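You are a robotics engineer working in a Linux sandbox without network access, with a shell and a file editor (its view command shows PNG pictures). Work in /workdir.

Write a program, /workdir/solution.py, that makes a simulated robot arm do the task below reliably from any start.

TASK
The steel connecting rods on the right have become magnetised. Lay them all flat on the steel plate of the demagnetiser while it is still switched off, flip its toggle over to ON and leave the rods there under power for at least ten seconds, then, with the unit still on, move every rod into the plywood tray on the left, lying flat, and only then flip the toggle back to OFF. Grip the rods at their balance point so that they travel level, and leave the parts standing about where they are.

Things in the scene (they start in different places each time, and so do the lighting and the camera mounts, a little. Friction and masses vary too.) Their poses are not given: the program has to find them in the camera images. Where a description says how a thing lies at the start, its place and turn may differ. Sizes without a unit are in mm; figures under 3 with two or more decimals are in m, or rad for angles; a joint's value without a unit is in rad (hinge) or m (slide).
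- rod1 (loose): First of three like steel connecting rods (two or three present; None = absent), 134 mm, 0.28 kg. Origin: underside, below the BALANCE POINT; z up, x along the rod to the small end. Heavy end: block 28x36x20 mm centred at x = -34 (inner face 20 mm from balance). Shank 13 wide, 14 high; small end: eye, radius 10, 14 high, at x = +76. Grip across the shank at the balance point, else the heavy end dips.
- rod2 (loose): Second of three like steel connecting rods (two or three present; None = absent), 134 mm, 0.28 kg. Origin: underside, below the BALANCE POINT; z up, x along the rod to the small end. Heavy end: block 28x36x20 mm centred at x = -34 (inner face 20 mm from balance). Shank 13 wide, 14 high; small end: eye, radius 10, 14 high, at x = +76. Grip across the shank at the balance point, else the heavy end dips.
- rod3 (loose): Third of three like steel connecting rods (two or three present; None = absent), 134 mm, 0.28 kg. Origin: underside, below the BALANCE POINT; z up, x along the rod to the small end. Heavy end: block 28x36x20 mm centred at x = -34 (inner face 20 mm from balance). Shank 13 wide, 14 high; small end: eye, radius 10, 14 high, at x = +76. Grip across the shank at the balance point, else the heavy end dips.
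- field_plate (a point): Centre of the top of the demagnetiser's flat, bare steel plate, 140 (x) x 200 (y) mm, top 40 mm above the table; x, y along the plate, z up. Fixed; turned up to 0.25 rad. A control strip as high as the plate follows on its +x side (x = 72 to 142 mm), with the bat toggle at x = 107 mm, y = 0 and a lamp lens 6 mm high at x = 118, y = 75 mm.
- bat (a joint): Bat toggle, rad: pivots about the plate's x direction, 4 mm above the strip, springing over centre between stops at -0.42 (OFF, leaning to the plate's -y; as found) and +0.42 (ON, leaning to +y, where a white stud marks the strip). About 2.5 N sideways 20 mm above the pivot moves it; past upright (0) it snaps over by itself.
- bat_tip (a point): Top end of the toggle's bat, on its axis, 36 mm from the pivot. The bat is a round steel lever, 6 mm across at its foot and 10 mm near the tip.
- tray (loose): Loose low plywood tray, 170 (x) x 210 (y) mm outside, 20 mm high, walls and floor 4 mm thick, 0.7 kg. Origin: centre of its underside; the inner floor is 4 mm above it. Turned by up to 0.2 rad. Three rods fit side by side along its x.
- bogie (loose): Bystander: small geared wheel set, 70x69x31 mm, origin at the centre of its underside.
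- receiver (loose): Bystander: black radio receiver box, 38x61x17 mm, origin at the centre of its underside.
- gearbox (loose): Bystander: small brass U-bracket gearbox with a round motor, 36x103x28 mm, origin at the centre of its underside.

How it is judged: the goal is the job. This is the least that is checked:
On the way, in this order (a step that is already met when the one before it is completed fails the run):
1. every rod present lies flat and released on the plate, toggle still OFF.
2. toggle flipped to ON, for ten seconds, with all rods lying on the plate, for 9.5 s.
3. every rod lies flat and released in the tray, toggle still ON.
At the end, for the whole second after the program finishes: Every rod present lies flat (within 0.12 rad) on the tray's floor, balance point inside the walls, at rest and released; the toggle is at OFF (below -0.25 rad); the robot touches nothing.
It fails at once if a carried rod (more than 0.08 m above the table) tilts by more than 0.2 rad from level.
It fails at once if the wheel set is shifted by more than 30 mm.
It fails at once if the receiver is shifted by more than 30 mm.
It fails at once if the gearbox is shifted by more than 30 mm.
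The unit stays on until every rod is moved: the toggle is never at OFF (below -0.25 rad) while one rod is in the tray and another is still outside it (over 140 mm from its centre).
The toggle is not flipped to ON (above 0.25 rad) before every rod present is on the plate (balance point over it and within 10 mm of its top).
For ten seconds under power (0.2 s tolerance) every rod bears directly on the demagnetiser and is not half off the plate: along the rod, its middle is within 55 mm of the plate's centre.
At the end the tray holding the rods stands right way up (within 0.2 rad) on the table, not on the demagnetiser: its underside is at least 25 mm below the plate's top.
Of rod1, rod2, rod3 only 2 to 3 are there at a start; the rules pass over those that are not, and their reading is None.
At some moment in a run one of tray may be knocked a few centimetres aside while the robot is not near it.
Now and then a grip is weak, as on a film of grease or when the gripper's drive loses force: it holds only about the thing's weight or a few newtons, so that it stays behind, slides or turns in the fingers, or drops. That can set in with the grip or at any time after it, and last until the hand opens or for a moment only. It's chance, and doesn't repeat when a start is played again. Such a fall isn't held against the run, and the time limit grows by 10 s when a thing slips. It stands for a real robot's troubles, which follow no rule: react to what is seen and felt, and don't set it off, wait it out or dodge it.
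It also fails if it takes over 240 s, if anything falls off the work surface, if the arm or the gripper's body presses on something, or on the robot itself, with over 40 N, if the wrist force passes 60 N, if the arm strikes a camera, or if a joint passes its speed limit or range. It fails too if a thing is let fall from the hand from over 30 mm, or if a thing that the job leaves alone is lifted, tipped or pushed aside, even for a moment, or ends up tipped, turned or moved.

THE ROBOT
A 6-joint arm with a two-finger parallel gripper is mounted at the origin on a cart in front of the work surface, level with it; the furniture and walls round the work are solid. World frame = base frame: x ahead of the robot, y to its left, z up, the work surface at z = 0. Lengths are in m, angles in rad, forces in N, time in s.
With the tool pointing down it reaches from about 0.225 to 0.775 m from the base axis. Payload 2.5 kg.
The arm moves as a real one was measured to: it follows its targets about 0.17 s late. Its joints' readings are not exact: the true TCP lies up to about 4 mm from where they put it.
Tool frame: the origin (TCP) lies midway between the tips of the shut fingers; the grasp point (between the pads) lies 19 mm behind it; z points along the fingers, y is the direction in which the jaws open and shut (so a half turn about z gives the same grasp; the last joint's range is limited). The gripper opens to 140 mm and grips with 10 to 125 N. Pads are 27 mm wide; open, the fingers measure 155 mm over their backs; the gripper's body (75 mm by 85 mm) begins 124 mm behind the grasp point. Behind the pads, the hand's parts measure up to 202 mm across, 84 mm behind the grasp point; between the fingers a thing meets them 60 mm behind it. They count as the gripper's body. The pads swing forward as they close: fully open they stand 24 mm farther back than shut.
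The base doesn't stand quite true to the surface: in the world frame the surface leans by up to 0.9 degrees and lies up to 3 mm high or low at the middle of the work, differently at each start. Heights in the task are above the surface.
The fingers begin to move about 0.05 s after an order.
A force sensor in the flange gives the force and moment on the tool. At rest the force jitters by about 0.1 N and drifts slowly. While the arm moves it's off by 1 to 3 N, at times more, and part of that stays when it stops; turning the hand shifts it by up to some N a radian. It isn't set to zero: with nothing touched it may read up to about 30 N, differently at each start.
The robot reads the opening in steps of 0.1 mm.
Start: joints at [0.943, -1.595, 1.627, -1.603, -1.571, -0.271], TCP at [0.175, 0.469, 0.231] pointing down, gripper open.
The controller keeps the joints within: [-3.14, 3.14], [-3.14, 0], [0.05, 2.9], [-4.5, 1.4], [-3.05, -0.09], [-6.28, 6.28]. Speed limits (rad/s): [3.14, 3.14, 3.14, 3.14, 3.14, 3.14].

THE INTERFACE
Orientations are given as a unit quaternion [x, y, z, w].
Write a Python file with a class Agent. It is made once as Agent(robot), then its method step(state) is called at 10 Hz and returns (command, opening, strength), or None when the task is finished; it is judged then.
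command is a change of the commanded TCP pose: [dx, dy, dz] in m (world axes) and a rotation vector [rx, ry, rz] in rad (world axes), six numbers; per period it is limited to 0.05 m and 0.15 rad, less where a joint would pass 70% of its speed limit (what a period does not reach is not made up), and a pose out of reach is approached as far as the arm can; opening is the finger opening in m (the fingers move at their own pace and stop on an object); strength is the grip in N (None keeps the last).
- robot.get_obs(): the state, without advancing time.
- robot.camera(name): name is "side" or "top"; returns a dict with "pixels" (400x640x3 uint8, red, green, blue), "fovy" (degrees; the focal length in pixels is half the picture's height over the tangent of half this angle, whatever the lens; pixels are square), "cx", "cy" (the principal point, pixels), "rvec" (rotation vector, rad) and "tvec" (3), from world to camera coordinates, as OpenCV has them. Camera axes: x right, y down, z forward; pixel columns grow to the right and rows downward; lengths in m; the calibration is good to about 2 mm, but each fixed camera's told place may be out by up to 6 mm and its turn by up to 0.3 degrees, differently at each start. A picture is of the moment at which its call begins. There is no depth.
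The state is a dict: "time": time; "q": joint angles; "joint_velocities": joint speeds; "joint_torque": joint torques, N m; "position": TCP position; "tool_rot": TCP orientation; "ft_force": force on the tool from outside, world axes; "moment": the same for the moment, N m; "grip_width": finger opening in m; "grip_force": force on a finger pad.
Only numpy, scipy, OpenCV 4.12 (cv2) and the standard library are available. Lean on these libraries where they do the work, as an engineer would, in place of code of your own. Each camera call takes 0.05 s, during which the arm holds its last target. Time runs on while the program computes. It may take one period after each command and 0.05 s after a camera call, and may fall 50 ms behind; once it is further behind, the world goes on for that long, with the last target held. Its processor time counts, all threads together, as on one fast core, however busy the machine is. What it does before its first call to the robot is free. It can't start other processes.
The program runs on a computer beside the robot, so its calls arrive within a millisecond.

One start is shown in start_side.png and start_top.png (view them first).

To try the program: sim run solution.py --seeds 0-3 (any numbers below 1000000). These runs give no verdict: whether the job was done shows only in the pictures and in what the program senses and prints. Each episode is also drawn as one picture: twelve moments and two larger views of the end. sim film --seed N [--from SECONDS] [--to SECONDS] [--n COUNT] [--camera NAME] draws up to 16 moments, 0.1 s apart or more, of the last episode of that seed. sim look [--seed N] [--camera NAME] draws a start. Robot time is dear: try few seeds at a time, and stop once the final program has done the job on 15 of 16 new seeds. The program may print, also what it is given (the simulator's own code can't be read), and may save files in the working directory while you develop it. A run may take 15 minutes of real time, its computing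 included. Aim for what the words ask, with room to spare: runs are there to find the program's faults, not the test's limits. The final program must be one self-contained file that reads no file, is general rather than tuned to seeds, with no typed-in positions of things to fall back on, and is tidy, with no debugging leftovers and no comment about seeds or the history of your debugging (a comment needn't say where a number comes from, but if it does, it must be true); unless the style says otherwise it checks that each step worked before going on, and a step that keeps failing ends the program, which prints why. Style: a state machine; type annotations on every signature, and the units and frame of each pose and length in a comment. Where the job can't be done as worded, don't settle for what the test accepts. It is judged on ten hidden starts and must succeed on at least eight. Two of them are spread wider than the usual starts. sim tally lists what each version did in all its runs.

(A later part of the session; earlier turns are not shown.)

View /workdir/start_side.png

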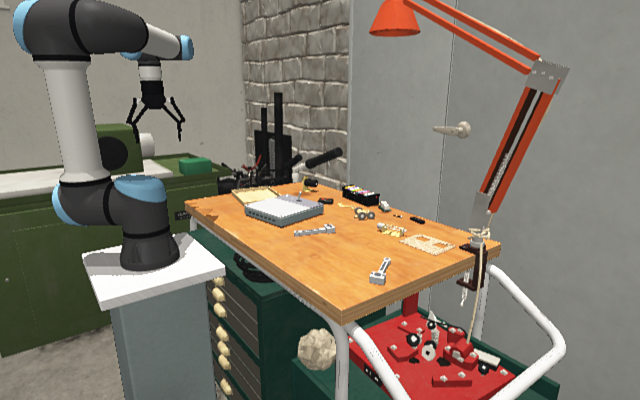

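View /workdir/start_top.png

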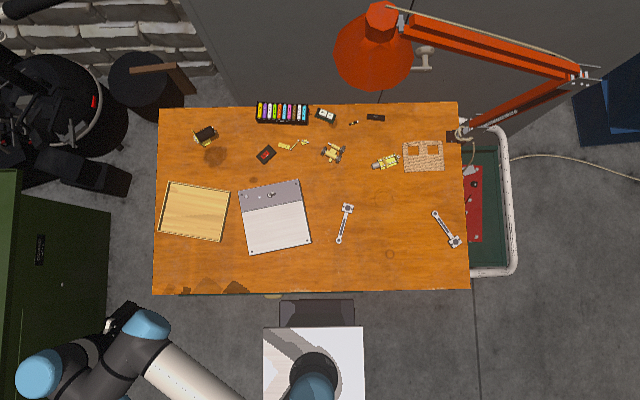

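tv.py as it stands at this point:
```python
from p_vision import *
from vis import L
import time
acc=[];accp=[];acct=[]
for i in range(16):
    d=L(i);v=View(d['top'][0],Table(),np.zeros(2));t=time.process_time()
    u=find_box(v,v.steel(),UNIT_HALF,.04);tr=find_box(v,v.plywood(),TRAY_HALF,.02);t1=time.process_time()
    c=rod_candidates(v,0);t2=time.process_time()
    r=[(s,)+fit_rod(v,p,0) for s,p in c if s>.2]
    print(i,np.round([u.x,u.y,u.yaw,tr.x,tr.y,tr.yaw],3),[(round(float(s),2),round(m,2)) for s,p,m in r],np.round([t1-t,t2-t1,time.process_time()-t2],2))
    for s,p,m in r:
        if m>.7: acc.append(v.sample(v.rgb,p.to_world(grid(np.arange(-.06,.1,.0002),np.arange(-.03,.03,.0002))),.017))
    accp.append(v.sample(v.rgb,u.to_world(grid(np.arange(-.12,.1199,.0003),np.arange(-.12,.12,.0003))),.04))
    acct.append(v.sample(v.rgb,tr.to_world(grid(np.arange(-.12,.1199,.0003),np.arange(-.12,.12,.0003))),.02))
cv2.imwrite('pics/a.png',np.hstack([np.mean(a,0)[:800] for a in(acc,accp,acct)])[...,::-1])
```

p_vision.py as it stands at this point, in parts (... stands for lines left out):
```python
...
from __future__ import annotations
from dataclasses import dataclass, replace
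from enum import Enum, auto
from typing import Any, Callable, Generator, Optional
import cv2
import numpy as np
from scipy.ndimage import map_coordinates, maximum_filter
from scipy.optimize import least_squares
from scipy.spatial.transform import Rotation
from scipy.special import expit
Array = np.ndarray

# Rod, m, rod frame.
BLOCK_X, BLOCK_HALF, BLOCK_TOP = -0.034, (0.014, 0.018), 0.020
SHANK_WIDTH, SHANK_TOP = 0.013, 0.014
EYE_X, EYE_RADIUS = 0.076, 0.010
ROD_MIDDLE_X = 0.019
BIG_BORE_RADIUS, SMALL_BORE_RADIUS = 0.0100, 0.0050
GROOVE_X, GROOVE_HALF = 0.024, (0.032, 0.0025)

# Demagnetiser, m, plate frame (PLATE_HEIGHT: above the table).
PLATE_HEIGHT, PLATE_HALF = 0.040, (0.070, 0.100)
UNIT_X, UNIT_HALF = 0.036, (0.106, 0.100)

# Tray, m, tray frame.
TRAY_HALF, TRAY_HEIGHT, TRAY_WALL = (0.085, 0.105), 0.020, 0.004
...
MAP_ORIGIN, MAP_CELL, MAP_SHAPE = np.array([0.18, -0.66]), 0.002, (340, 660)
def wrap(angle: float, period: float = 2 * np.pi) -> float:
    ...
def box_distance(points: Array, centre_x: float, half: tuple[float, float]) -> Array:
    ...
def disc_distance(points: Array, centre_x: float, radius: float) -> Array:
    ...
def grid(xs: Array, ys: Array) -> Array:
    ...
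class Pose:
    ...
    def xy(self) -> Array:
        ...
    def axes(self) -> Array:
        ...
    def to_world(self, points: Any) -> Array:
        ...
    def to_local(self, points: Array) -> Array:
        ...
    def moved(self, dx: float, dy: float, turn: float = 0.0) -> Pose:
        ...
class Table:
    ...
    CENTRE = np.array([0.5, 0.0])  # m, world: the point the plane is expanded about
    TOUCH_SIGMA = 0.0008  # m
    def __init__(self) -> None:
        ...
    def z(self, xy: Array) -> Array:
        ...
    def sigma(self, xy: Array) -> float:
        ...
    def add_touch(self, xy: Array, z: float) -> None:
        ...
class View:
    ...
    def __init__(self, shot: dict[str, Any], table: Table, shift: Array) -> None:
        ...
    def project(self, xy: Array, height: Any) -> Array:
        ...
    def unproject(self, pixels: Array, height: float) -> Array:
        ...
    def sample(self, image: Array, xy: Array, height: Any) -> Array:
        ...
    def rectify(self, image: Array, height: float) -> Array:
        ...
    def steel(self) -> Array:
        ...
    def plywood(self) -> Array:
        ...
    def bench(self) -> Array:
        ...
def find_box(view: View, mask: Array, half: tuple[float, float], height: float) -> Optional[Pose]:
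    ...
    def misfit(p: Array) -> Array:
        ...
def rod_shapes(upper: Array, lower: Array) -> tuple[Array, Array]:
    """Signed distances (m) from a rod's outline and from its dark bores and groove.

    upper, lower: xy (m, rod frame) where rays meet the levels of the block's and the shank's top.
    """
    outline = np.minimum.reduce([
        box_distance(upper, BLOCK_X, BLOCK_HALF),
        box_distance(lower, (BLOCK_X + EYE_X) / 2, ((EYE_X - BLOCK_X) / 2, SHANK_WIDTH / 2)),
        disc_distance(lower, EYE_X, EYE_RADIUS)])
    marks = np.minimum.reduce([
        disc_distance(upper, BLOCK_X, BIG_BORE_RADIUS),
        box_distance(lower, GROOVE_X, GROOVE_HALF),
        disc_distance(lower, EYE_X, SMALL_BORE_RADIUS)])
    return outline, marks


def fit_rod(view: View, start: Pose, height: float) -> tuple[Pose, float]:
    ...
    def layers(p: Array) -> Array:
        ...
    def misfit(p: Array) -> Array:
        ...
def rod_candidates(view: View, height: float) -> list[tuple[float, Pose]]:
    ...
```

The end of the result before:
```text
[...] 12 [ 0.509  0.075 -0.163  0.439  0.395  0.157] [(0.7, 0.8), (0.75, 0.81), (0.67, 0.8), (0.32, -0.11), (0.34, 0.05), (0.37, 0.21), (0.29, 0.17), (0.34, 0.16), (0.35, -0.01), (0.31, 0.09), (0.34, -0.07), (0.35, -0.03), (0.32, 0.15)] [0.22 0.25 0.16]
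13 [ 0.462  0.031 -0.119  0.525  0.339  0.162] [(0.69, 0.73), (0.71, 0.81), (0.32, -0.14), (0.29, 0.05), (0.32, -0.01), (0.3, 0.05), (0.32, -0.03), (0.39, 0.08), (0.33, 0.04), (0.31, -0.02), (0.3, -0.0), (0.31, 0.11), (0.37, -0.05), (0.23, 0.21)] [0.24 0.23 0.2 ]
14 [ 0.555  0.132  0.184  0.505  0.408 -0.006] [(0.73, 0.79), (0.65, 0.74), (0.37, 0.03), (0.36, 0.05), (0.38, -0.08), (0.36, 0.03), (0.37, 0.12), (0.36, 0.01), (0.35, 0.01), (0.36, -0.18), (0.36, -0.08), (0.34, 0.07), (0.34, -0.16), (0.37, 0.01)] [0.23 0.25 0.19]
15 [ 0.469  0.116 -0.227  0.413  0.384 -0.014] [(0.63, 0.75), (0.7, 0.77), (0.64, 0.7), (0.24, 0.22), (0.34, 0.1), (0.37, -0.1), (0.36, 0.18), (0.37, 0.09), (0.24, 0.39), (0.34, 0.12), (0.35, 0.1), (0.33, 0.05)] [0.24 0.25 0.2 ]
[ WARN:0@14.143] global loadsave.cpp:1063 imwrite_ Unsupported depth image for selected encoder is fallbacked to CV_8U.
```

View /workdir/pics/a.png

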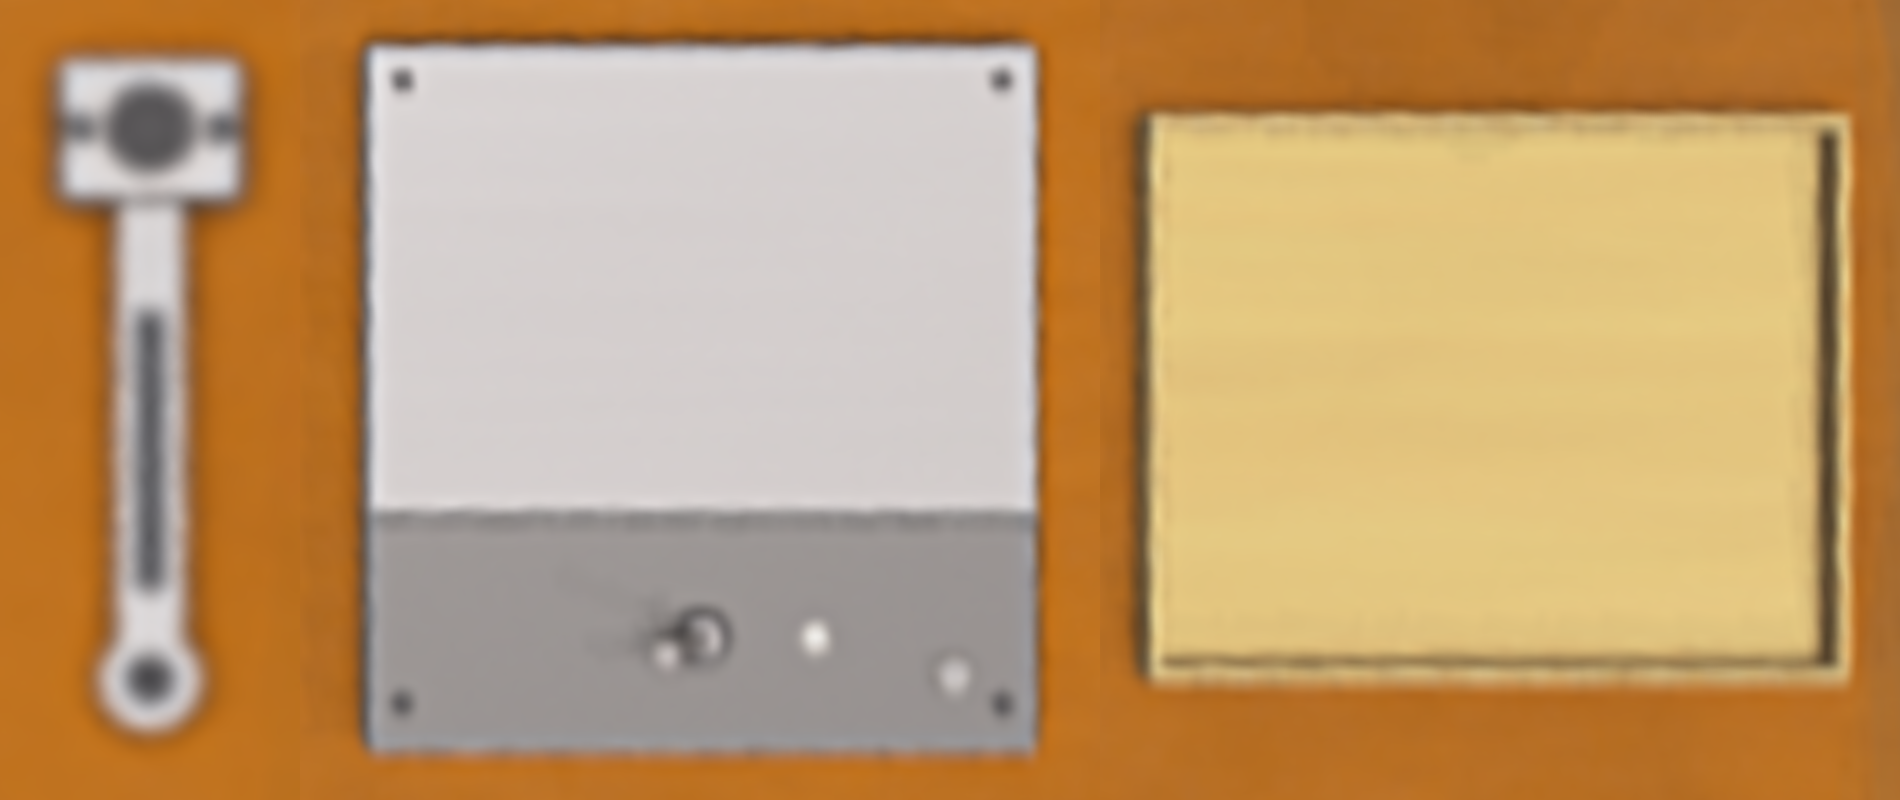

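```bash
cd /workdir; python3 - <<'E'
s=open('p_vision.py').read()
s=s.replace("0.0100, 0.0050\nGROOVE_X, GROOVE_HALF = 0.024, (0.032, 0.0025)","0.0092, 0.0045\nGROOVE_X, GROOVE_HALF = 0.030, (0.028, 0.0025)\nSEAM_HALF = (0.001, 0.018)  # dark line across the block")
s=s.replace("        box_distance(lower, GROOVE_X","        box_distance(upper, BLOCK_X, SEAM_HALF),\n        box_distance(lower, GROOVE_X")
open('p_vision.py','w').write(s)
E
python3 tv.py 2>/dev/null| cut -c40-150
cat > e1.py <<'E'
import pickle
def down(yaw): return Rotation.from_euler('z',yaw)*Rotation.from_euler('x',np.pi)
class Agent:
    def __init__(s,r): s.r=r;s.g=None;s.log=[];s.w=.05;s.f=60;s.tag='';s.pics={}
    def step(s,st):
        s.st=st
        if s.g is None: s.p=st['position'].copy();s.R=Rotation.from_quat(st['tool_rot']);s.g=s.main()
        s.log.append((s.tag,s.p.copy(),st))
        try: c=next(s.g)
        except StopIteration:
            pickle.dump((s.log,s.pics,s.plate.x,s.plate.y,s.plate.yaw),open('data/e1.pkl','wb'));return None
        return c,s.w,s.f
    def cmd(s,p,R=None):
        R=s.R if R is None else R
        c=np.r_[p-s.p,(R*s.R.inv()).as_rotvec()];s.p=np.array(p);s.R=R;return c
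    def wait(s,n):
        for _ in range(n): yield np.zeros(6)
    def go(s,p,yaw=None,v=.25):
        p0=s.p.copy();R0=s.R;rv=np.zeros(3) if yaw is None else (down(yaw)*R0.inv()).as_rotvec()
        n=int(max(np.linalg.norm(p-p0)/v*15,np.linalg.norm(rv)*15,4))
        for i in range(1,n+1):
            u=i/n;u=u*u*(3-2*u);yield s.cmd(p0+(p-p0)*u,Rotation.from_rotvec(rv*u)*R0)
        yield from s.wait(5)
    def touch(s,tag,d,n=60,th=4):
        s.tag=tag;f0=s.st['ft_force'].copy();d=np.array(d)
        for i in range(n):
            if (s.st['ft_force']-f0)@-d/np.linalg.norm(d)>th:break
            yield s.cmd(s.p+d)
        s.hit=s.st['position'].copy()
        yield from s.wait(5);s.tag=''
    def snap(s,n): s.pics[n]={c:s.r.camera(c) for c in('top','side')}
    def main(s):
        v=View(s.r.camera('top'),Table(),np.zeros(2))
        pl=s.plate=find_box(v,v.steel(),UNIT_HALF,.04).moved(-UNIT_X,0)
        rod=fit_rod(v,max(rod_candidates(v,0),key=lambda a:a[0])[1],0)[0];print(pl,rod)
        s.tag='fly'
        yield from s.go(np.r_[pl.xy,.2],np.pi/2)
        yaw=wrap(rod.yaw,np.pi)
        yield from s.go(np.r_[rod.xy,.15],yaw)
        yield from s.go(np.r_[rod.xy,.012])
        yield from s.touch('table',[0,0,-.0005])
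        yield from s.go(np.r_[rod.xy,s.hit[2]+.005])
        s.tag='close';s.w=0;yield from s.wait(12)
        s.tag='lift';yield from s.go(s.p+[0,0,.015]);yield from s.wait(5)
        s.tag='carry';yield from s.go(s.p+[0,0,.05]);s.snap('held')
        yield from s.go(np.r_[pl.to_world((0,.05)),s.p[2]],pl.yaw)
        yield from s.go(s.p+[0,0,-.017]);s.snap('over')
        yield from s.touch('place',[0,0,-.0005])
        s.tag='open';s.w=.04;yield from s.wait(8);s.tag=''
        yield from s.go(s.p+[0,0,.04])
        yield from s.go(np.r_[pl.to_world((0,-.04)),s.p[2]])
        for w in(0,.013,.04,.06):
            s.w=w;yield from s.go(np.r_[s.p[:2],.046]);yield from s.wait(3)
            yield from s.touch('w%g'%w,[0,0,-.0005]);print(w,s.hit)
            if w==0: z=s.hit[2]
            yield from s.go(s.p+[0,0,.01])
        s.w=0
        yield from s.go(np.r_[pl.to_world((.107,-.045)),z+.022])
        yield from s.touch('on',np.r_[pl.axes[1]*.001,0],50,7)
        yield from s.go(s.p-np.r_[pl.axes[1]*.01,0])
        yield from s.go(s.p+[0,0,.08]);s.snap('above')
        yield from s.go(np.r_[.33,-.22,.15]);s.snap('right')
        yield from s.go(np.r_[.28,.3,.15]);s.snap('left')
        yield from s.go(np.r_[.28,0,.15]);s.snap('back')
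E
cat p_vision.py e1.py > exp.py; sim run exp.py --seeds 0
python3 - <<'E'
import pickle,numpy as np,cv2
np.set_printoptions(suppress=True,precision=1,linewidth=200)
log,pics,*_=pickle.load(open('/workdir/data/e1.pkl','rb'))
for tag,n in(('table',14),('close',12),('lift',14),('carry',50),('place',12),('open',8),('w0',9),('w0.04',9),('on',55)):
    print(tag)
    for t,p,s in [l for l in log if l[0]==tag][-n:]: print('%.1f'%s['time'],p*1e3,(s['position']-p)*1e3,s['ft_force'],s['moment']*1e3,round(s['grip_width']*1e3,1),round(s['grip_force'],1))
k=list(pics);cv2.imwrite('/workdir/pics/a.png',np.vstack([np.hstack([cv2.resize(pics[n]['top']['pixels'][80:340,140:500,::-1],None,fx=1.8,fy=1.8) for n in k[i:i+3]]) for i in(0,3)]))
E
```

View /workdir/pics/a.png

```text
0.011] [(0.79, 0.85), (0.82, 0.92), (0.8, 0.85), (0.32, 0.16), (0.33, -0.11), (0.39, 0.37), (0.31, -0.16), (0.2
 [(0.78, 0.91), (0.68, 0.82), (0.34, 0.33), (0.29, 0.19), (0.34, 0.26), (0.31, 0.12), (0.3, -0.03), (0.21, 0.1)
0.093] [(0.79, 0.88), (0.77, 0.89), (0.87, 0.89), (0.32, 0.06), (0.32, 0.01), (0.36, 0.34), (0.32, -0.02), (0.3
 [(0.77, 0.87), (0.85, 0.9), (0.3, 0.34), (0.34, 0.34), (0.24, 0.26), (0.29, 0.09), (0.35, 0.35)] [0.24 0.25 0.
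0.143] [(0.77, 0.91), (0.31, 0.17), (0.81, 0.88), (0.31, -0.08), (0.31, 0.12), (0.31, -0.02), (0.28, -0.14), (0
0.184] [(0.84, 0.92), (0.71, 0.88), (0.33, 0.26), (0.34, 0.1), (0.28, 0.11), (0.27, -0.21), (0.36, 0.34), (0.25
0.073] [(0.89, 0.94), (0.8, 0.92), (0.28, 0.38), (0.25, 0.19), (0.28, 0.34), (0.27, 0.22), (0.38, 0.38), (0.29,
0.123] [(0.82, 0.9), (0.8, 0.88), (0.36, 0.34), (0.29, 0.22), (0.35, 0.4), (0.25, 0.03), (0.39, 0.36), (0.37, 0
0.159] [(0.84, 0.88), (0.83, 0.9), (0.82, 0.91), (0.39, 0.45), (0.26, 0.03), (0.25, -0.04), (0.23, 0.03), (0.27
0.193] [(0.83, 0.88), (0.81, 0.86), (0.31, 0.15), (0.29, 0.12), (0.29, 0.14), (0.27, 0.01), (0.26, 0.09), (0.37
-0.035] [(0.8, 0.85), (0.76, 0.83), (0.39, 0.43), (0.3, 0.38), (0.32, -0.12), (0.32, 0.31), (0.29, -0.02), (0.3
 0.182] [(0.86, 0.88), (0.85, 0.88), (0.21, 0.33), (0.31, -0.02), (0.33, 0.08), (0.31, 0.1), (0.33, 0.15), (0.3
 0.157] [(0.82, 0.93), (0.81, 0.91), (0.88, 0.91), (0.28, 0.12), (0.31, 0.02), (0.28, -0.08), (0.37, 0.22), (0.
 0.162] [(0.83, 0.85), (0.81, 0.91), (0.28, -0.16), (0.28, -0.15), (0.3, 0.33), (0.29, 0.0), (0.3, 0.04), (0.28
-0.006] [(0.84, 0.9), (0.77, 0.86), (0.32, 0.33), (0.33, 0.33), (0.29, 0.05), (0.29, -0.14), (0.29, 0.05), (0.3
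-0.014] [(0.77, 0.87), (0.79, 0.84), (0.83, 0.89), (0.27, 0.22), (0.34, 0.31), (0.32, 0.13), (0.3, 0.28), (0.29
seed 0: ran (54.38 s, 0.23 s of it while the program computed)
  peaks (forces smoothed over 0.04 s; joint_speed as a share of its limit): {'wrist_N': 27.51, 'joint_speed': 0.32}
  printed:
    Pose(x=np.float64(0.4839178852862792), y=np.float64(0.06691304126604503), yaw=np.float64(-0.24612421791574476)) Pose(x=np.float64(0.5532207621513574), y=np.float64(-0.12791242547603038), yaw=np.float64(0.2691011862686113))
    0 [0.47421798 0.02813563 0.0434118 ]
    0.013 [0.47425326 0.0281528  0.04358176]
    0.04 [0.47417856 0.0281208  0.04278981]
    0.06 [0.47421149 0.02813998 0.04086128]
seed 0 drawn, picture: /workdir/pics/film_17_0.png
1 run
table
9.1 [ 553.2 -127.9    4. ] [-0.   0.   0.8] [ 6.1  2.4 -9. ] [  -2.1 -235.5  -61.6] 50.1 0.0
9.2 [ 553.2 -127.9    3.5] [-0.   0.   0.8] [ 6.4  2.5 -8.8] [   7.7 -243.4  -57.9] 50.1 0.0
9.3 [ 553.2 -127.9    3. ] [0.  0.  0.8] [ 6.7  2.6 -8.6] [  22.6 -242.9  -57.6] 50.1 0.0
9.4 [ 553.2 -127.9    2.5] [-0.   0.   0.8] [ 7.2  3.1 -9.2] [  -0.6 -255.5  -50.2] 50.1 0.0
9.5 [ 553.2 -127.9    2. ] [-0.   0.   0.8] [ 7.   2.5 -9.1] [   9.3 -252.9  -76.2] 50.1 0.0
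9.6 [ 553.2 -127.9    1.5] [0.  0.  0.8] [ 6.7  2.5 -9.1] [  -8.  -254.4  -73. ] 50.1 0.0
9.7 [ 553.2 -127.9    1. ] [-0.   0.   0.8] [ 6.9  2.2 -9.2] [   0.7 -240.   -57.9] 50.1 0.0
9.8 [ 553.2 -127.9    0.5] [-0.  -0.   0.8] [ 6.7  2.  -9.3] [  -9.5 -254.4  -78.4] 50.1 0.0
9.9 [ 553.2 -127.9    0. ] [ 0. -0.  1.] [ 3.6  2.9 -0.6] [561.3 933.7  23. ] 50.1 4.3
10.0 [ 553.2 -127.9    0. ] [ 0.1 -0.   0.9] [0.5 4.  6.6] [1045.2 2020.9   78.3] 50.1 7.8
10.1 [ 553.2 -127.9    0. ] [ 0.1 -0.1  0.9] [-0.5  4.5  8.7] [1172.9 2384.6  108.8] 50.1 8.8
10.2 [ 553.2 -127.9    0. ] [ 0.1 -0.1  0.9] [-0.8  4.2  9.1] [1228.3 2490.1  122. ] 50.1 9.0
10.3 [ 553.2 -127.9    0. ] [ 0.1 -0.1  0.9] [-0.6  4.7  9.5] [1215.6 2513.6  113.5] 50.1 9.1
10.4 [ 553.2 -127.9    0. ] [ 0.1 -0.1  0.9] [-1.3  4.3  9.6] [1251.4 2537.9  122.1] 50.1 9.1
close
11.4 [ 553.2 -127.9    6. ] [0. 0. 0.] [  6.4   2.7 -10.2] [   7.  -236.1  -49.7] 40.0 0.0
11.5 [ 553.2 -127.9    6. ] [0.  0.2 0. ] [  7.    4.1 -10. ] [ 158.1 -324.3  -58.4] 15.2 0.0
11.6 [ 553.2 -127.9    6. ] [ 0.3 -0.2  0.3] [ 6.9  2.6 -6.2] [ -47.8 -257.3  -43.5] 9.0 61.6
11.7 [ 553.2 -127.9    6. ] [ 0.3 -0.2  0.3] [ 7.1  3.  -5.9] [ -45.5 -288.6  -39.8] 9.0 61.6
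11.8 [ 553.2 -127.9    6. ] [ 0.3 -0.2  0.3] [ 7.4  2.8 -6.2] [ -44.8 -294.3  -55.1] 9.0 61.6
11.9 [ 553.2 -127.9    6. ] [ 0.3 -0.2  0.3] [ 6.7  2.7 -6.2] [ -52.1 -276.1  -46. ] 9.0 61.6
12.0 [ 553.2 -127.9    6. ] [ 0.3 -0.2  0.3] [ 7.1  2.8 -6. ] [ -40.5 -279.9  -43.6] 9.0 61.6
12.1 [ 553.2 -127.9    6. ] [ 0.3 -0.2  0.3] [ 6.8  2.6 -6. ] [ -33.7 -278.6  -51.5] 9.0 61.6
12.2 [ 553.2 -127.9    6. ] [ 0.3 -0.2  0.3] [ 6.8  2.9 -6.1] [ -35.2 -277.4  -49.9] 9.0 61.6
12.3 [ 553.2 -127.9    6. ] [ 0.3 -0.2  0.3] [ 7.   2.6 -6.3] [ -30.5 -267.6  -35.6] 9.0 61.6
12.4 [ 553.2 -127.9    6. ] [ 0.3 -0.2  0.3] [ 6.9  3.2 -6.1] [ -42.  -279.7  -41.9] 9.0 61.6
12.5 [ 553.2 -127.9    6. ] [ 0.3 -0.2  0.3] [ 7.   2.8 -6. ] [ -41.3 -283.6  -37.8] 9.0 61.6
lift
12.6 [ 553.2 -127.9    8.3] [ 0.2 -0.1 -1.9] [  7.5   3.  -10.9] [ -36.8 -396.9  -68.8] 9.0 61.2
12.7 [ 553.2 -127.9   13.5] [-0.3  0.2 -6.1] [  6.7   2.8 -14.2] [  36.2 -243.3  -59.5] 9.0 60.9
12.8 [ 553.2 -127.9   18.6] [-0.3  0.2 -7.7] [  7.    3.4 -13.4] [  25.9 -284.7  -71.4] 9.0 60.9
12.9 [ 553.2 -127.9   21. ] [-0.2  0.1 -5.6] [  6.7   2.9 -12.9] [  -2.2 -248.7  -80.2] 9.0 60.9
13.0 [ 553.2 -127.9   21. ] [-0.2  0.1 -2.3] [  7.    2.3 -12.8] [ -20.9 -257.8  -68.7] 9.0 60.9
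13.1 [ 553.2 -127.9   21. ] [-0.2  0.1 -0.9] [  7.5   2.8 -12.8] [  10.3 -267.9  -56.6] 9.0 60.9
13.2 [ 553.2 -127.9   21. ] [-0.2  0.1 -0.5] [  7.1   3.  -13.3] [  27.8 -261.   -67.6] 9.0 60.9
13.3 [ 553.2 -127.9   21. ] [-0.2  0.1 -0.4] [  6.9   2.3 -13.3] [  11.8 -267.2  -65.6] 9.0 60.9
13.4 [ 553.2 -127.9   21. ] [-0.2  0.1 -0.3] [  7.1   2.7 -13.6] [  -1.4 -257.8  -67.2] 9.0 60.9
13.5 [ 553.2 -127.9   21. ] [-0.3  0.1 -0.3] [  6.8   2.8 -13.4] [   2.9 -242.8  -58.2] 9.0 60.9
13.6 [ 553.2 -127.9   21. ] [-0.3  0.1 -0.3] [  6.9   2.8 -13.2] [  15.7 -255.8  -77.8] 9.0 60.9
13.7 [ 553.2 -127.9   21. ] [-0.3  0.1 -0.3] [  7.1   2.9 -13.3] [  17.6 -255.7  -75.4] 9.0 60.9
13.8 [ 553.2 -127.9   21. ] [-0.2  0.1 -0.3] [  6.9   2.9 -13.3] [  -0.  -266.2  -81.4] 9.0 60.9
13.9 [ 553.2 -127.9   21. ] [-0.3  0.1 -0.3] [  7.2   2.5 -13.8] [   9.2 -260.4  -69.3] 9.0 60.9
carry
14.0 [ 553.2 -127.9   28.8] [-0.4  0.2 -7.6] [  6.6   2.8 -13.5] [  22.8 -252.   -79.4] 9.0 60.9
14.1 [ 553.2 -127.9   46. ] [ -0.5   0.2 -19.8] [  6.5   3.2 -14. ] [  43.3 -238.4  -51.6] 9.0 60.9
14.2 [ 553.2 -127.9   63.2] [ -0.3   0.2 -25.1] [  6.8   2.8 -13.6] [   1.3 -277.5  -70.9] 9.0 60.9
14.3 [ 553.2 -127.9   71. ] [  0.  -0. -18.] [  7.    2.6 -12.8] [  12.6 -261.7  -63.3] 9.0 61.0
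14.4 [ 553.2 -127.9   71. ] [ 0.2 -0.1 -7. ] [  6.9   1.9 -12.2] [   6.7 -245.   -57.3] 9.0 61.0
14.5 [ 553.2 -127.9   71. ] [ 0.   0.  -2.4] [  6.8   2.7 -12.8] [  -2.6 -252.   -48.7] 9.0 60.9
14.6 [ 553.2 -127.9   71. ] [-0.1  0.1 -0.9] [  6.9   2.9 -14. ] [   2.4 -245.4  -67.6] 9.0 60.9
14.7 [ 553.2 -127.9   71. ] [-0.2  0.1 -0.5] [  6.6   2.9 -14. ] [  10.5 -258.4  -61.1] 9.0 60.9
14.8 [ 553.2 -127.9   71. ] [-0.2  0.1 -0.4] [  6.7   2.7 -13.8] [  14.8 -255.   -66.6] 9.0 60.9
15.0 [ 552.4 -124.4   71. ] [ 0.5 -3.1 -0.3] [  6.6   2.4 -14. ] [ -68.1 -259.9  -52.8] 9.0 60.9
15.1 [ 550.1 -114.4   71. ] [  2.3 -10.6  -0.3] [  6.5   2.2 -13. ] [-167.3 -283.8  -60.5] 9.0 60.9
15.2 [546.5 -99.2  71. ] [  4.2 -18.8  -0.4] [  7.3   2.1 -12.9] [-176.2 -318.4  -77.5] 9.0 60.9
15.3 [541.9 -79.7  71. ] [  6.1 -26.2  -0.3] [  7.7   1.5 -13.4] [-181.3 -310.2  -61.2] 9.0 60.9
15.4 [536.6 -57.   71. ] [  7.6 -32.   -0.3] [  6.8   0.3 -13.1] [-156.1 -267.1  -51.4] 9.0 60.9
15.5 [530.7 -32.1  71. ] [  8.7 -36.3  -0.3] [  6.5   1.3 -12.1] [-110.3 -260.4  -65.5] 9.0 60.9
15.6 [524.7  -6.3  71. ] [  9.5 -38.9  -0.3] [  7.7   0.3 -13.2] [ -81.9 -291.7  -72.7] 9.0 60.9
15.7 [518.6  19.6  71. ] [  9.8 -39.9  -0.2] [  8.8   1.2 -13.4] [ -23.1 -275.2  -76.4] 9.0 60.9
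15.8 [512.8  44.5  71. ] [  9.7 -39.2  -0.2] [  8.3   1.7 -13.4] [ -37.7 -232.6  -53.9] 9.0 60.9
15.9 [507.4  67.2  71. ] [  9.2 -37.5  -0.2] [  9.   -6.2 -12.3] [-2148.3  -437.8  -320.4] 9.0 61.0
16.0 [502.8  86.7  71. ] [  8.4 -33.5  -0.1] [  8.7 -10.  -12.8] [-2786.3  -676.   -551.1] 9.0 61.1
16.1 [499.3 101.9  71. ] [  6.6 -27.7  -0.2] [  9.1   1.7 -13.2] [ 310.1 -320.2  -74.5] 9.0 60.9
16.2 [496.9 111.9  71. ] [  4.8 -20.1  -0.2] [  7.5   0.1 -12.7] [  80.5 -212.4  -68.7] 9.0 60.9
16.3 [496.1 115.4  71. ] [  2.6 -11.1  -0.3] [  6.7   0.8 -13.7] [ 115.2 -162.   -64.1] 9.0 60.9
16.4 [496.1 115.4  71. ] [ 0.8 -4.  -0.3] [  6.7   0.3 -13.3] [  77.5 -183.8  -62.7] 9.0 60.9
16.5 [496.1 115.4  71. ] [ 0.1 -1.2 -0.3] [  8.2   0.  -13.6] [   9.  -224.2  -65.6] 9.0 60.9
16.6 [496.1 115.4  71. ] [-0.2 -0.4 -0.3] [  7.9   0.1 -13.3] [ -59.2 -222.3  -59.5] 9.0 60.9
16.7 [496.1 115.4  71. ] [-0.2 -0.1 -0.3] [  7.5   0.3 -13.7] [ -53.7 -221.4  -50.7] 9.0 60.9
16.8 [496.1 115.4  71. ] [-0.3 -0.  -0.3] [  7.6  -0.1 -13.5] [ -55.4 -242.6  -54.9] 9.0 60.9
16.9 [496.1 115.4  68.3] [-0.2  0.   2.2] [  8.2  -0.2 -13. ] [ -60.9 -236.1  -66.5] 9.0 60.9
17.0 [496.1 115.4  62.5] [-0.1  0.   6.3] [  8.1  -0.1 -12.2] [ -80.  -230.9  -59.1] 9.0 60.9
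17.1 [496.1 115.4  56.6] [-0.2  0.   8.1] [  7.6   0.2 -11.3] [ -34.7 -214.5  -64.8] 9.0 60.9
17.2 [496.1 115.4  54. ] [-0.3  0.   5.7] [  7.    0.4 -13.3] [ -51.3 -219.9  -56.1] 9.0 60.9
17.3 [496.1 115.4  54. ] [-0.3  0.   2. ] [  7.6   0.2 -13.3] [ -76.9 -231.4  -77.7] 9.0 60.9
17.4 [496.1 115.4  54. ] [-0.3  0.   0.4] [  7.8  -0.6 -13. ] [ -83.4 -230.9  -58.5] 9.0 60.9
17.5 [496.1 115.4  54. ] [-0.3  0.  -0.1] [  7.2  -0.7 -13.4] [-101.2 -212.4  -77.5] 9.0 60.9
17.6 [496.1 115.4  54. ] [-0.3  0.  -0.2] [  7.   -0.8 -13.1] [ -89.9 -201.5  -60.8] 9.0 60.9
17.7 [496.1 115.4  54. ] [-0.3  0.  -0.3] [  6.7  -0.6 -13.3] [-116.3 -219.8  -47.5] 9.0 60.9
place
18.5 [496.1 115.4  50.5] [-0.3  0.   0.5] [  7.5  -0.8 -12.9] [ -91.2 -231.5  -72.6] 9.0 60.9
18.6 [496.1 115.4  50. ] [-0.3  0.   0.5] [  7.6  -0.6 -12.3] [ -75.1 -228.2  -57.9] 9.0 60.9
18.7 [496.1 115.4  49.5] [-0.3  0.   0.5] [  7.1  -0.  -12.5] [ -55.6 -212.6  -72.1] 9.0 60.9
18.8 [496.1 115.4  49. ] [-0.3  0.   0.5] [  7.3   0.2 -12.6] [ -85.2 -213.6  -57. ] 9.0 60.9
18.9 [496.1 115.4  48.5] [-0.3  0.   0.5] [  7.8  -0.3 -12.6] [ -74.  -234.2  -77.1] 9.0 60.9
19.0 [496.1 115.4  48. ] [-0.3  0.   0.5] [  7.8  -0.4 -11.9] [  -1.3 -200.6  -76.4] 9.0 61.0
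19.1 [496.1 115.4  47.5] [-0.2  0.   0.7] [ 6.6 -0.5 -7.5] [ 15.8 278.4 -37. ] 9.0 61.4
19.2 [496.1 115.4  47.5] [0.1 0.  0.6] [ 5.4 -0.5 -1.5] [ 77.3 676.7 -52.2] 9.0 62.0
19.3 [496.1 115.4  47.5] [0.2 0.  0.6] [ 5.  -0.1 -0.2] [ 60.5 756.6 -63.1] 9.0 62.1
19.4 [496.1 115.4  47.5] [0.3 0.  0.5] [5.  0.3 0.3] [ 63.7 812.9 -51.8] 9.0 62.1
19.5 [496.1 115.4  47.5] [0.3 0.  0.5] [ 5.1  0.1 -0.4] [ 62.  848.7 -54.8] 9.0 62.1
19.6 [496.1 115.4  47.5] [0.3 0.  0.5] [ 5.3 -0.   0.1] [ 60.9 844.3 -52.5] 9.0 62.2
open
19.7 [496.1 115.4  47.5] [0.1 0.  0.3] [ 7.3  0.1 -9.5] [ -70.1 -215.4  -55.5] 19.0 0.0
19.8 [496.1 115.4  47.5] [-0.  0.  0.] [ 8.   0.2 -9. ] [ -69.7 -221.5  -62.4] 39.6 0.0
19.9 [496.1 115.4  47.5] [-0. -0. -0.] [ 7.5  0.1 -9. ] [ -60.4 -216.4  -59.3] 40.0 0.0
20.0 [496.1 115.4  47.5] [-0. -0. -0.] [ 7.2 -0.2 -9.3] [ -69.4 -218.2  -75.8] 40.0 0.0
20.1 [496.1 115.4  47.5] [-0.  0. -0.] [ 7.1 -0.1 -9.1] [ -74.9 -213.6  -57.7] 40.0 0.0
20.2 [496.1 115.4  47.5] [-0. -0. -0.] [ 7.6 -0.  -9.3] [ -82.7 -209.9  -73.4] 40.0 0.0
20.3 [496.1 115.4  47.5] [-0. -0. -0.] [ 7.1 -0.3 -9. ] [ -65.1 -207.8  -53.2] 40.0 0.0
20.4 [496.1 115.4  47.5] [-0. -0. -0.] [ 7.5  0.  -9.1] [ -79.3 -228.8  -63.1] 40.0 0.0
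w0
23.9 [474.2  28.1  44. ] [-0.  -0.   0.8] [ 7.3 -0.2 -9.4] [ -76.  -224.2  -60.8] 0.0 0.0
24.0 [474.2  28.1  43.5] [ 0.  -0.   0.8] [ 7.1 -0.2 -9.2] [ -71.4 -196.6  -53. ] 0.0 0.0
24.1 [474.2  28.1  43. ] [-0.   0.   0.8] [ 7.6 -0.4 -9.6] [ -82.7 -227.4  -57.2] 0.0 0.0
24.2 [474.2  28.1  42.5] [0.  0.  0.9] [ 4.   0.6 -0.7] [ 255.7 1012.2  -50.5] -0.0 4.4
24.3 [474.2  28.1  42.5] [0.1 0.  0.8] [0.1 1.6 8.2] [ 504.1 2499.9  -66.8] 0.0 8.9
24.4 [474.2  28.1  42.5] [0.1 0.  0.8] [-1.6  1.2 10.7] [ 563.1 3005.4  -62.7] 0.0 10.2
24.5 [474.2  28.1  42.5] [0.1 0.  0.8] [-1.6  1.6 11. ] [ 571.2 3132.7  -63.2] 0.0 10.5
24.6 [474.2  28.1  42.5] [0.1 0.  0.8] [-1.7  1.3 11.8] [ 587.7 3167.6  -52.1] 0.0 10.6
24.7 [474.2  28.1  42.5] [0.1 0.  0.8] [-1.9  1.6 12. ] [ 587.6 3203.2  -49.4] 0.0 10.7
w0.04
30.6 [474.2  28.1  43.5] [ 0.  -0.   0.8] [ 7.6 -0.2 -9.7] [ -82.6 -236.7  -62.2] 40.0 0.0
30.7 [474.2  28.1  43. ] [-0.   0.   0.8] [ 7.5  0.  -8.9] [ -80.  -233.3  -68.2] 40.0 0.0
30.8 [474.2  28.1  42.5] [ 0.  -0.   0.8] [ 7.8  0.6 -8.7] [ -78.2 -251.8  -47.3] 40.0 0.0
30.9 [474.2  28.1  42. ] [0.  0.  0.8] [ 6.8  0.3 -5.1] [105.4  19.7 -43.4] 40.0 1.9
31.0 [474.2  28.1  42. ] [0.1 0.  0.7] [1.9 0.5 4.5] [ 467.2 1708.    72.1] 40.0 6.6
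31.1 [474.2  28.1  42. ] [0.1 0.  0.7] [0.5 0.7 6.8] [ 579.6 2160.7  101.2] 40.0 7.8
31.2 [474.2  28.1  42. ] [0.1 0.1 0.7] [-0.   0.7  7.7] [ 594.3 2299.3  107.2] 40.0 8.2
31.3 [474.2  28.1  42. ] [0.1 0.  0.6] [-0.1  0.9  8.1] [ 603.7 2329.5  107.3] 40.0 8.3
31.4 [474.2  28.1  42. ] [0.1 0.1 0.6] [0.1 1.1 8.1] [ 614.6 2322.5  114.8] 40.0 8.3
on
37.3 [577.   -1.8  65.4] [-0.2 -0.8 -0. ] [ 7.2  0.2 -9.9] [ -84.2 -219.   -65.9] 0.0 0.0
37.4 [577.2  -0.9  65.4] [-0.3 -1.3  0. ] [ 7.5 -0.5 -9.4] [-101.3 -213.2  -66.2] 0.0 0.0
37.5 [577.5   0.1  65.4] [-0.4 -1.5 -0. ] [ 7.4 -0.7 -9.5] [ -77.2 -223.   -57. ] 0.0 0.0
37.6 [577.7   1.1  65.4] [-0.4 -1.5  0. ] [ 7.4 -0.5 -9.5] [-102.  -225.8  -59.3] 0.0 0.0
37.7 [577.9   2.   65.4] [-0.4 -1.5 -0. ] [ 6.9 -0.6 -9.5] [ -92.8 -202.7  -67.8] 0.0 0.0
37.8 [578.2   3.   65.4] [-0.4 -1.5  0. ] [ 7.2 -0.9 -9.3] [ -83.4 -208.5  -60.8] 0.0 0.0
37.9 [578.4   4.   65.4] [-0.4 -1.5  0. ] [ 6.6 -0.5 -9.2] [ -88.1 -215.1  -45.4] 0.0 0.0
38.0 [578.7   5.   65.4] [-0.4 -1.5 -0. ] [ 7.4 -0.6 -9.7] [ -81.3 -211.5  -56.8] 0.0 0.0
38.1 [578.9   5.9  65.4] [-0.4 -1.5 -0. ] [ 6.8 -0.1 -9.4] [ -77.3 -204.9  -43.8] 0.0 0.0
38.2 [579.2   6.9  65.4] [-0.4 -1.5 -0. ] [ 7.3 -0.8 -9.6] [ -95.3 -229.2  -67.9] 0.0 0.0
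38.3 [579.4   7.9  65.4] [-0.4 -1.5  0. ] [  8.   -0.5 -10.2] [ -97.5 -238.1  -82.2] 0.0 0.0
38.4 [579.7   8.8  65.4] [-0.4 -1.5 -0. ] [ 8.1 -0.9 -9.3] [ -93.  -231.8  -58.6] 0.0 0.0
38.5 [579.9   9.8  65.4] [-0.4 -1.5  0. ] [ 7.8 -0.1 -9.8] [ -88.  -242.9  -63.4] 0.0 0.0
38.6 [580.1  10.8  65.4] [-0.4 -1.5 -0. ] [ 7.5 -0.3 -9.5] [ -91.  -221.9  -59. ] 0.0 0.0
38.7 [580.4  11.7  65.4] [-0.4 -1.5  0. ] [ 7.8 -0.  -9.6] [ -63.6 -216.9  -51.2] 0.0 0.0
38.8 [580.6  12.7  65.4] [-0.4 -1.5  0. ] [ 7.9 -0.6 -9.7] [-101.4 -222.3  -67.2] 0.0 0.0
38.9 [580.9  13.7  65.4] [-0.4 -1.5 -0. ] [ 7.3 -0.8 -9.7] [ -91.7 -228.3  -77.5] 0.0 0.0
39.0 [581.1  14.7  65.4] [-0.4 -1.5  0. ] [ 8.   0.5 -9.6] [ -55.3 -208.5  -51.6] 0.0 0.0
39.1 [581.4  15.6  65.4] [-0.4 -1.5 -0. ] [ 7.4  0.5 -9.4] [ -56.  -209.1  -73.9] 0.0 0.0
39.2 [581.6  16.6  65.4] [-0.4 -1.5  0. ] [ 6.9  0.5 -9.4] [ -50.6 -202.6  -52.3] 0.0 0.0
39.3 [581.8  17.6  65.4] [-0.4 -1.5  0. ] [ 6.8 -0.1 -9.4] [ -68.2 -214.8  -54. ] 0.0 0.0
39.4 [582.1  18.5  65.4] [-0.4 -1.5  0. ] [ 7.5  0.2 -9.6] [ -58.1 -208.3  -63.7] 0.0 0.0
39.5 [582.3  19.5  65.4] [-0.4 -1.5 -0. ] [ 7.1 -0.  -9.4] [ -77.5 -199.9  -58.6] 0.0 0.0
39.6 [582.6  20.5  65.4] [-0.4 -1.5 -0. ] [ 7.1  0.2 -9.4] [ -82.4 -227.7  -61.2] 0.0 0.0
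39.7 [582.8  21.4  65.4] [-0.4 -1.5  0. ] [ 7.3  0.4 -8.6] [ -61.8 -195.5  -46.4] 0.0 0.0
39.8 [583.1  22.4  65.4] [-0.4 -1.5 -0. ] [ 7.1 -0.3 -9.3] [ -72.3 -220.8  -68.1] 0.0 0.0
39.9 [583.3  23.4  65.4] [-0.4 -1.5  0. ] [ 7.3  0.  -9.2] [ -43.  -210.8  -62.1] 0.0 0.0
40.0 [583.6  24.4  65.4] [-0.4 -1.5 -0. ] [ 7.4  0.2 -9.8] [ -74.4 -216.5  -71.8] 0.0 0.0
40.1 [583.8  25.3  65.4] [-0.4 -1.5 -0. ] [  7.   -0.3 -10.1] [ -89.6 -210.6  -67.5] 0.0 0.0
40.2 [584.   26.3  65.4] [-0.4 -1.5 -0. ] [  7.7   0.2 -10.1] [ -74.5 -228.5  -60.2] 0.0 0.0
40.3 [584.3  27.3  65.4] [-0.4 -1.5 -0. ] [ 7.2  0.1 -9.3] [ -91.7 -215.5  -62.5] 0.0 0.0
40.4 [584.5  28.2  65.4] [-0.4 -1.5 -0. ] [ 7.5  0.  -9.6] [ -70.9 -222.4  -38.2] 0.0 0.0
40.5 [584.8  29.2  65.4] [-0.4 -1.5 -0. ] [ 7.2 -0.2 -9. ] [ -74.6 -212.1  -51.9] 0.0 0.0
40.6 [585.   30.2  65.4] [-0.4 -1.5 -0. ] [ 7.4  0.3 -9.6] [ -66.  -213.2  -65.6] 0.0 0.0
40.7 [585.3  31.1  65.4] [-0.4 -1.5 -0. ] [ 7.6 -0.5 -9. ] [ -76.2 -218.5  -57.6] 0.0 0.0
40.8 [585.5  32.1  65.4] [-0.4 -1.5  0. ] [ 7.2  0.1 -9.7] [ -55.  -199.3  -58.8] 0.0 0.0
40.9 [585.7  33.1  65.4] [-0.4 -1.5 -0. ] [ 6.6  0.6 -9. ] [ -50.2 -195.8  -49. ] 0.0 0.0
41.0 [586.   34.1  65.4] [-0.4 -1.5 -0. ] [ 6.7 -0.1 -9.8] [ -58.8 -190.   -49.9] 0.0 0.0
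41.1 [586.2  35.   65.4] [-0.4 -1.5  0. ] [ 6.9  0.1 -9.3] [ -58.5 -199.1  -62.2] 0.0 0.0
41.2 [586.5  36.   65.4] [-0.4 -1.5 -0. ] [ 7.5 -0.1 -9.9] [ -71.  -223.3  -73.5] 0.0 0.0
41.3 [586.7  37.   65.4] [-0.4 -1.5 -0. ] [ 7.7 -0.3 -9.9] [ -69.1 -224.9  -56.8] 0.0 0.0
41.4 [587.   37.9  65.4] [-0.4 -1.5 -0. ] [ 7.8 -0.4 -9.9] [ -88.4 -240.3  -74.5] 0.0 0.0
41.5 [587.2  38.9  65.4] [-0.4 -1.5 -0. ] [ 7.7  0.8 -9.9] [ -76.9 -200.2  -67.5] 0.0 0.0
41.6 [587.4  39.9  65.4] [-0.4 -1.5 -0. ] [ 7.6  0.  -9.8] [ -68.1 -207.1  -50.6] 0.0 0.0
41.7 [587.7  40.8  65.4] [-0.4 -1.5 -0. ] [  6.5  -0.3 -10. ] [-329.7 -133.7  -37.1] -0.0 0.4
41.8 [587.9  41.8  65.4] [-0.5 -2.  -0. ] [ 5.9 -4.4 -9.8] [-1621.2   258.2   -31.6] -0.0 2.2
41.9 [588.2  42.8  65.4] [-0.6 -2.6 -0.1] [ 4.1 -8.3 -9.5] [-2959.9   742.      1.9] -0.0 4.2
42.0 [588.2  42.8  65.4] [-0.5 -2.3 -0.1] [  3.4 -12.   -9.1] [-4103.6  1204.2    25.3] -0.0 6.0
42.1 [588.2  42.8  65.4] [-0.5 -2.1 -0.1] [  2.9 -13.4  -9. ] [-4565.9  1400.3     7.8] -0.0 6.7
42.2 [588.2  42.8  65.4] [-0.5 -2.1 -0.1] [  2.4 -13.9  -8.8] [-4700.4  1483.1    19.5] -0.0 6.9
42.3 [588.2  42.8  65.4] [-0.5 -2.1 -0.1] [  2.5 -13.6  -8.8] [-4725.1  1503.8    32.5] -0.0 7.0
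42.4 [588.2  42.8  65.4] [-0.5 -2.1 -0.1] [  2.1 -13.9  -8.9] [-4728.9  1513.1    27.6] -0.0 7.0
```

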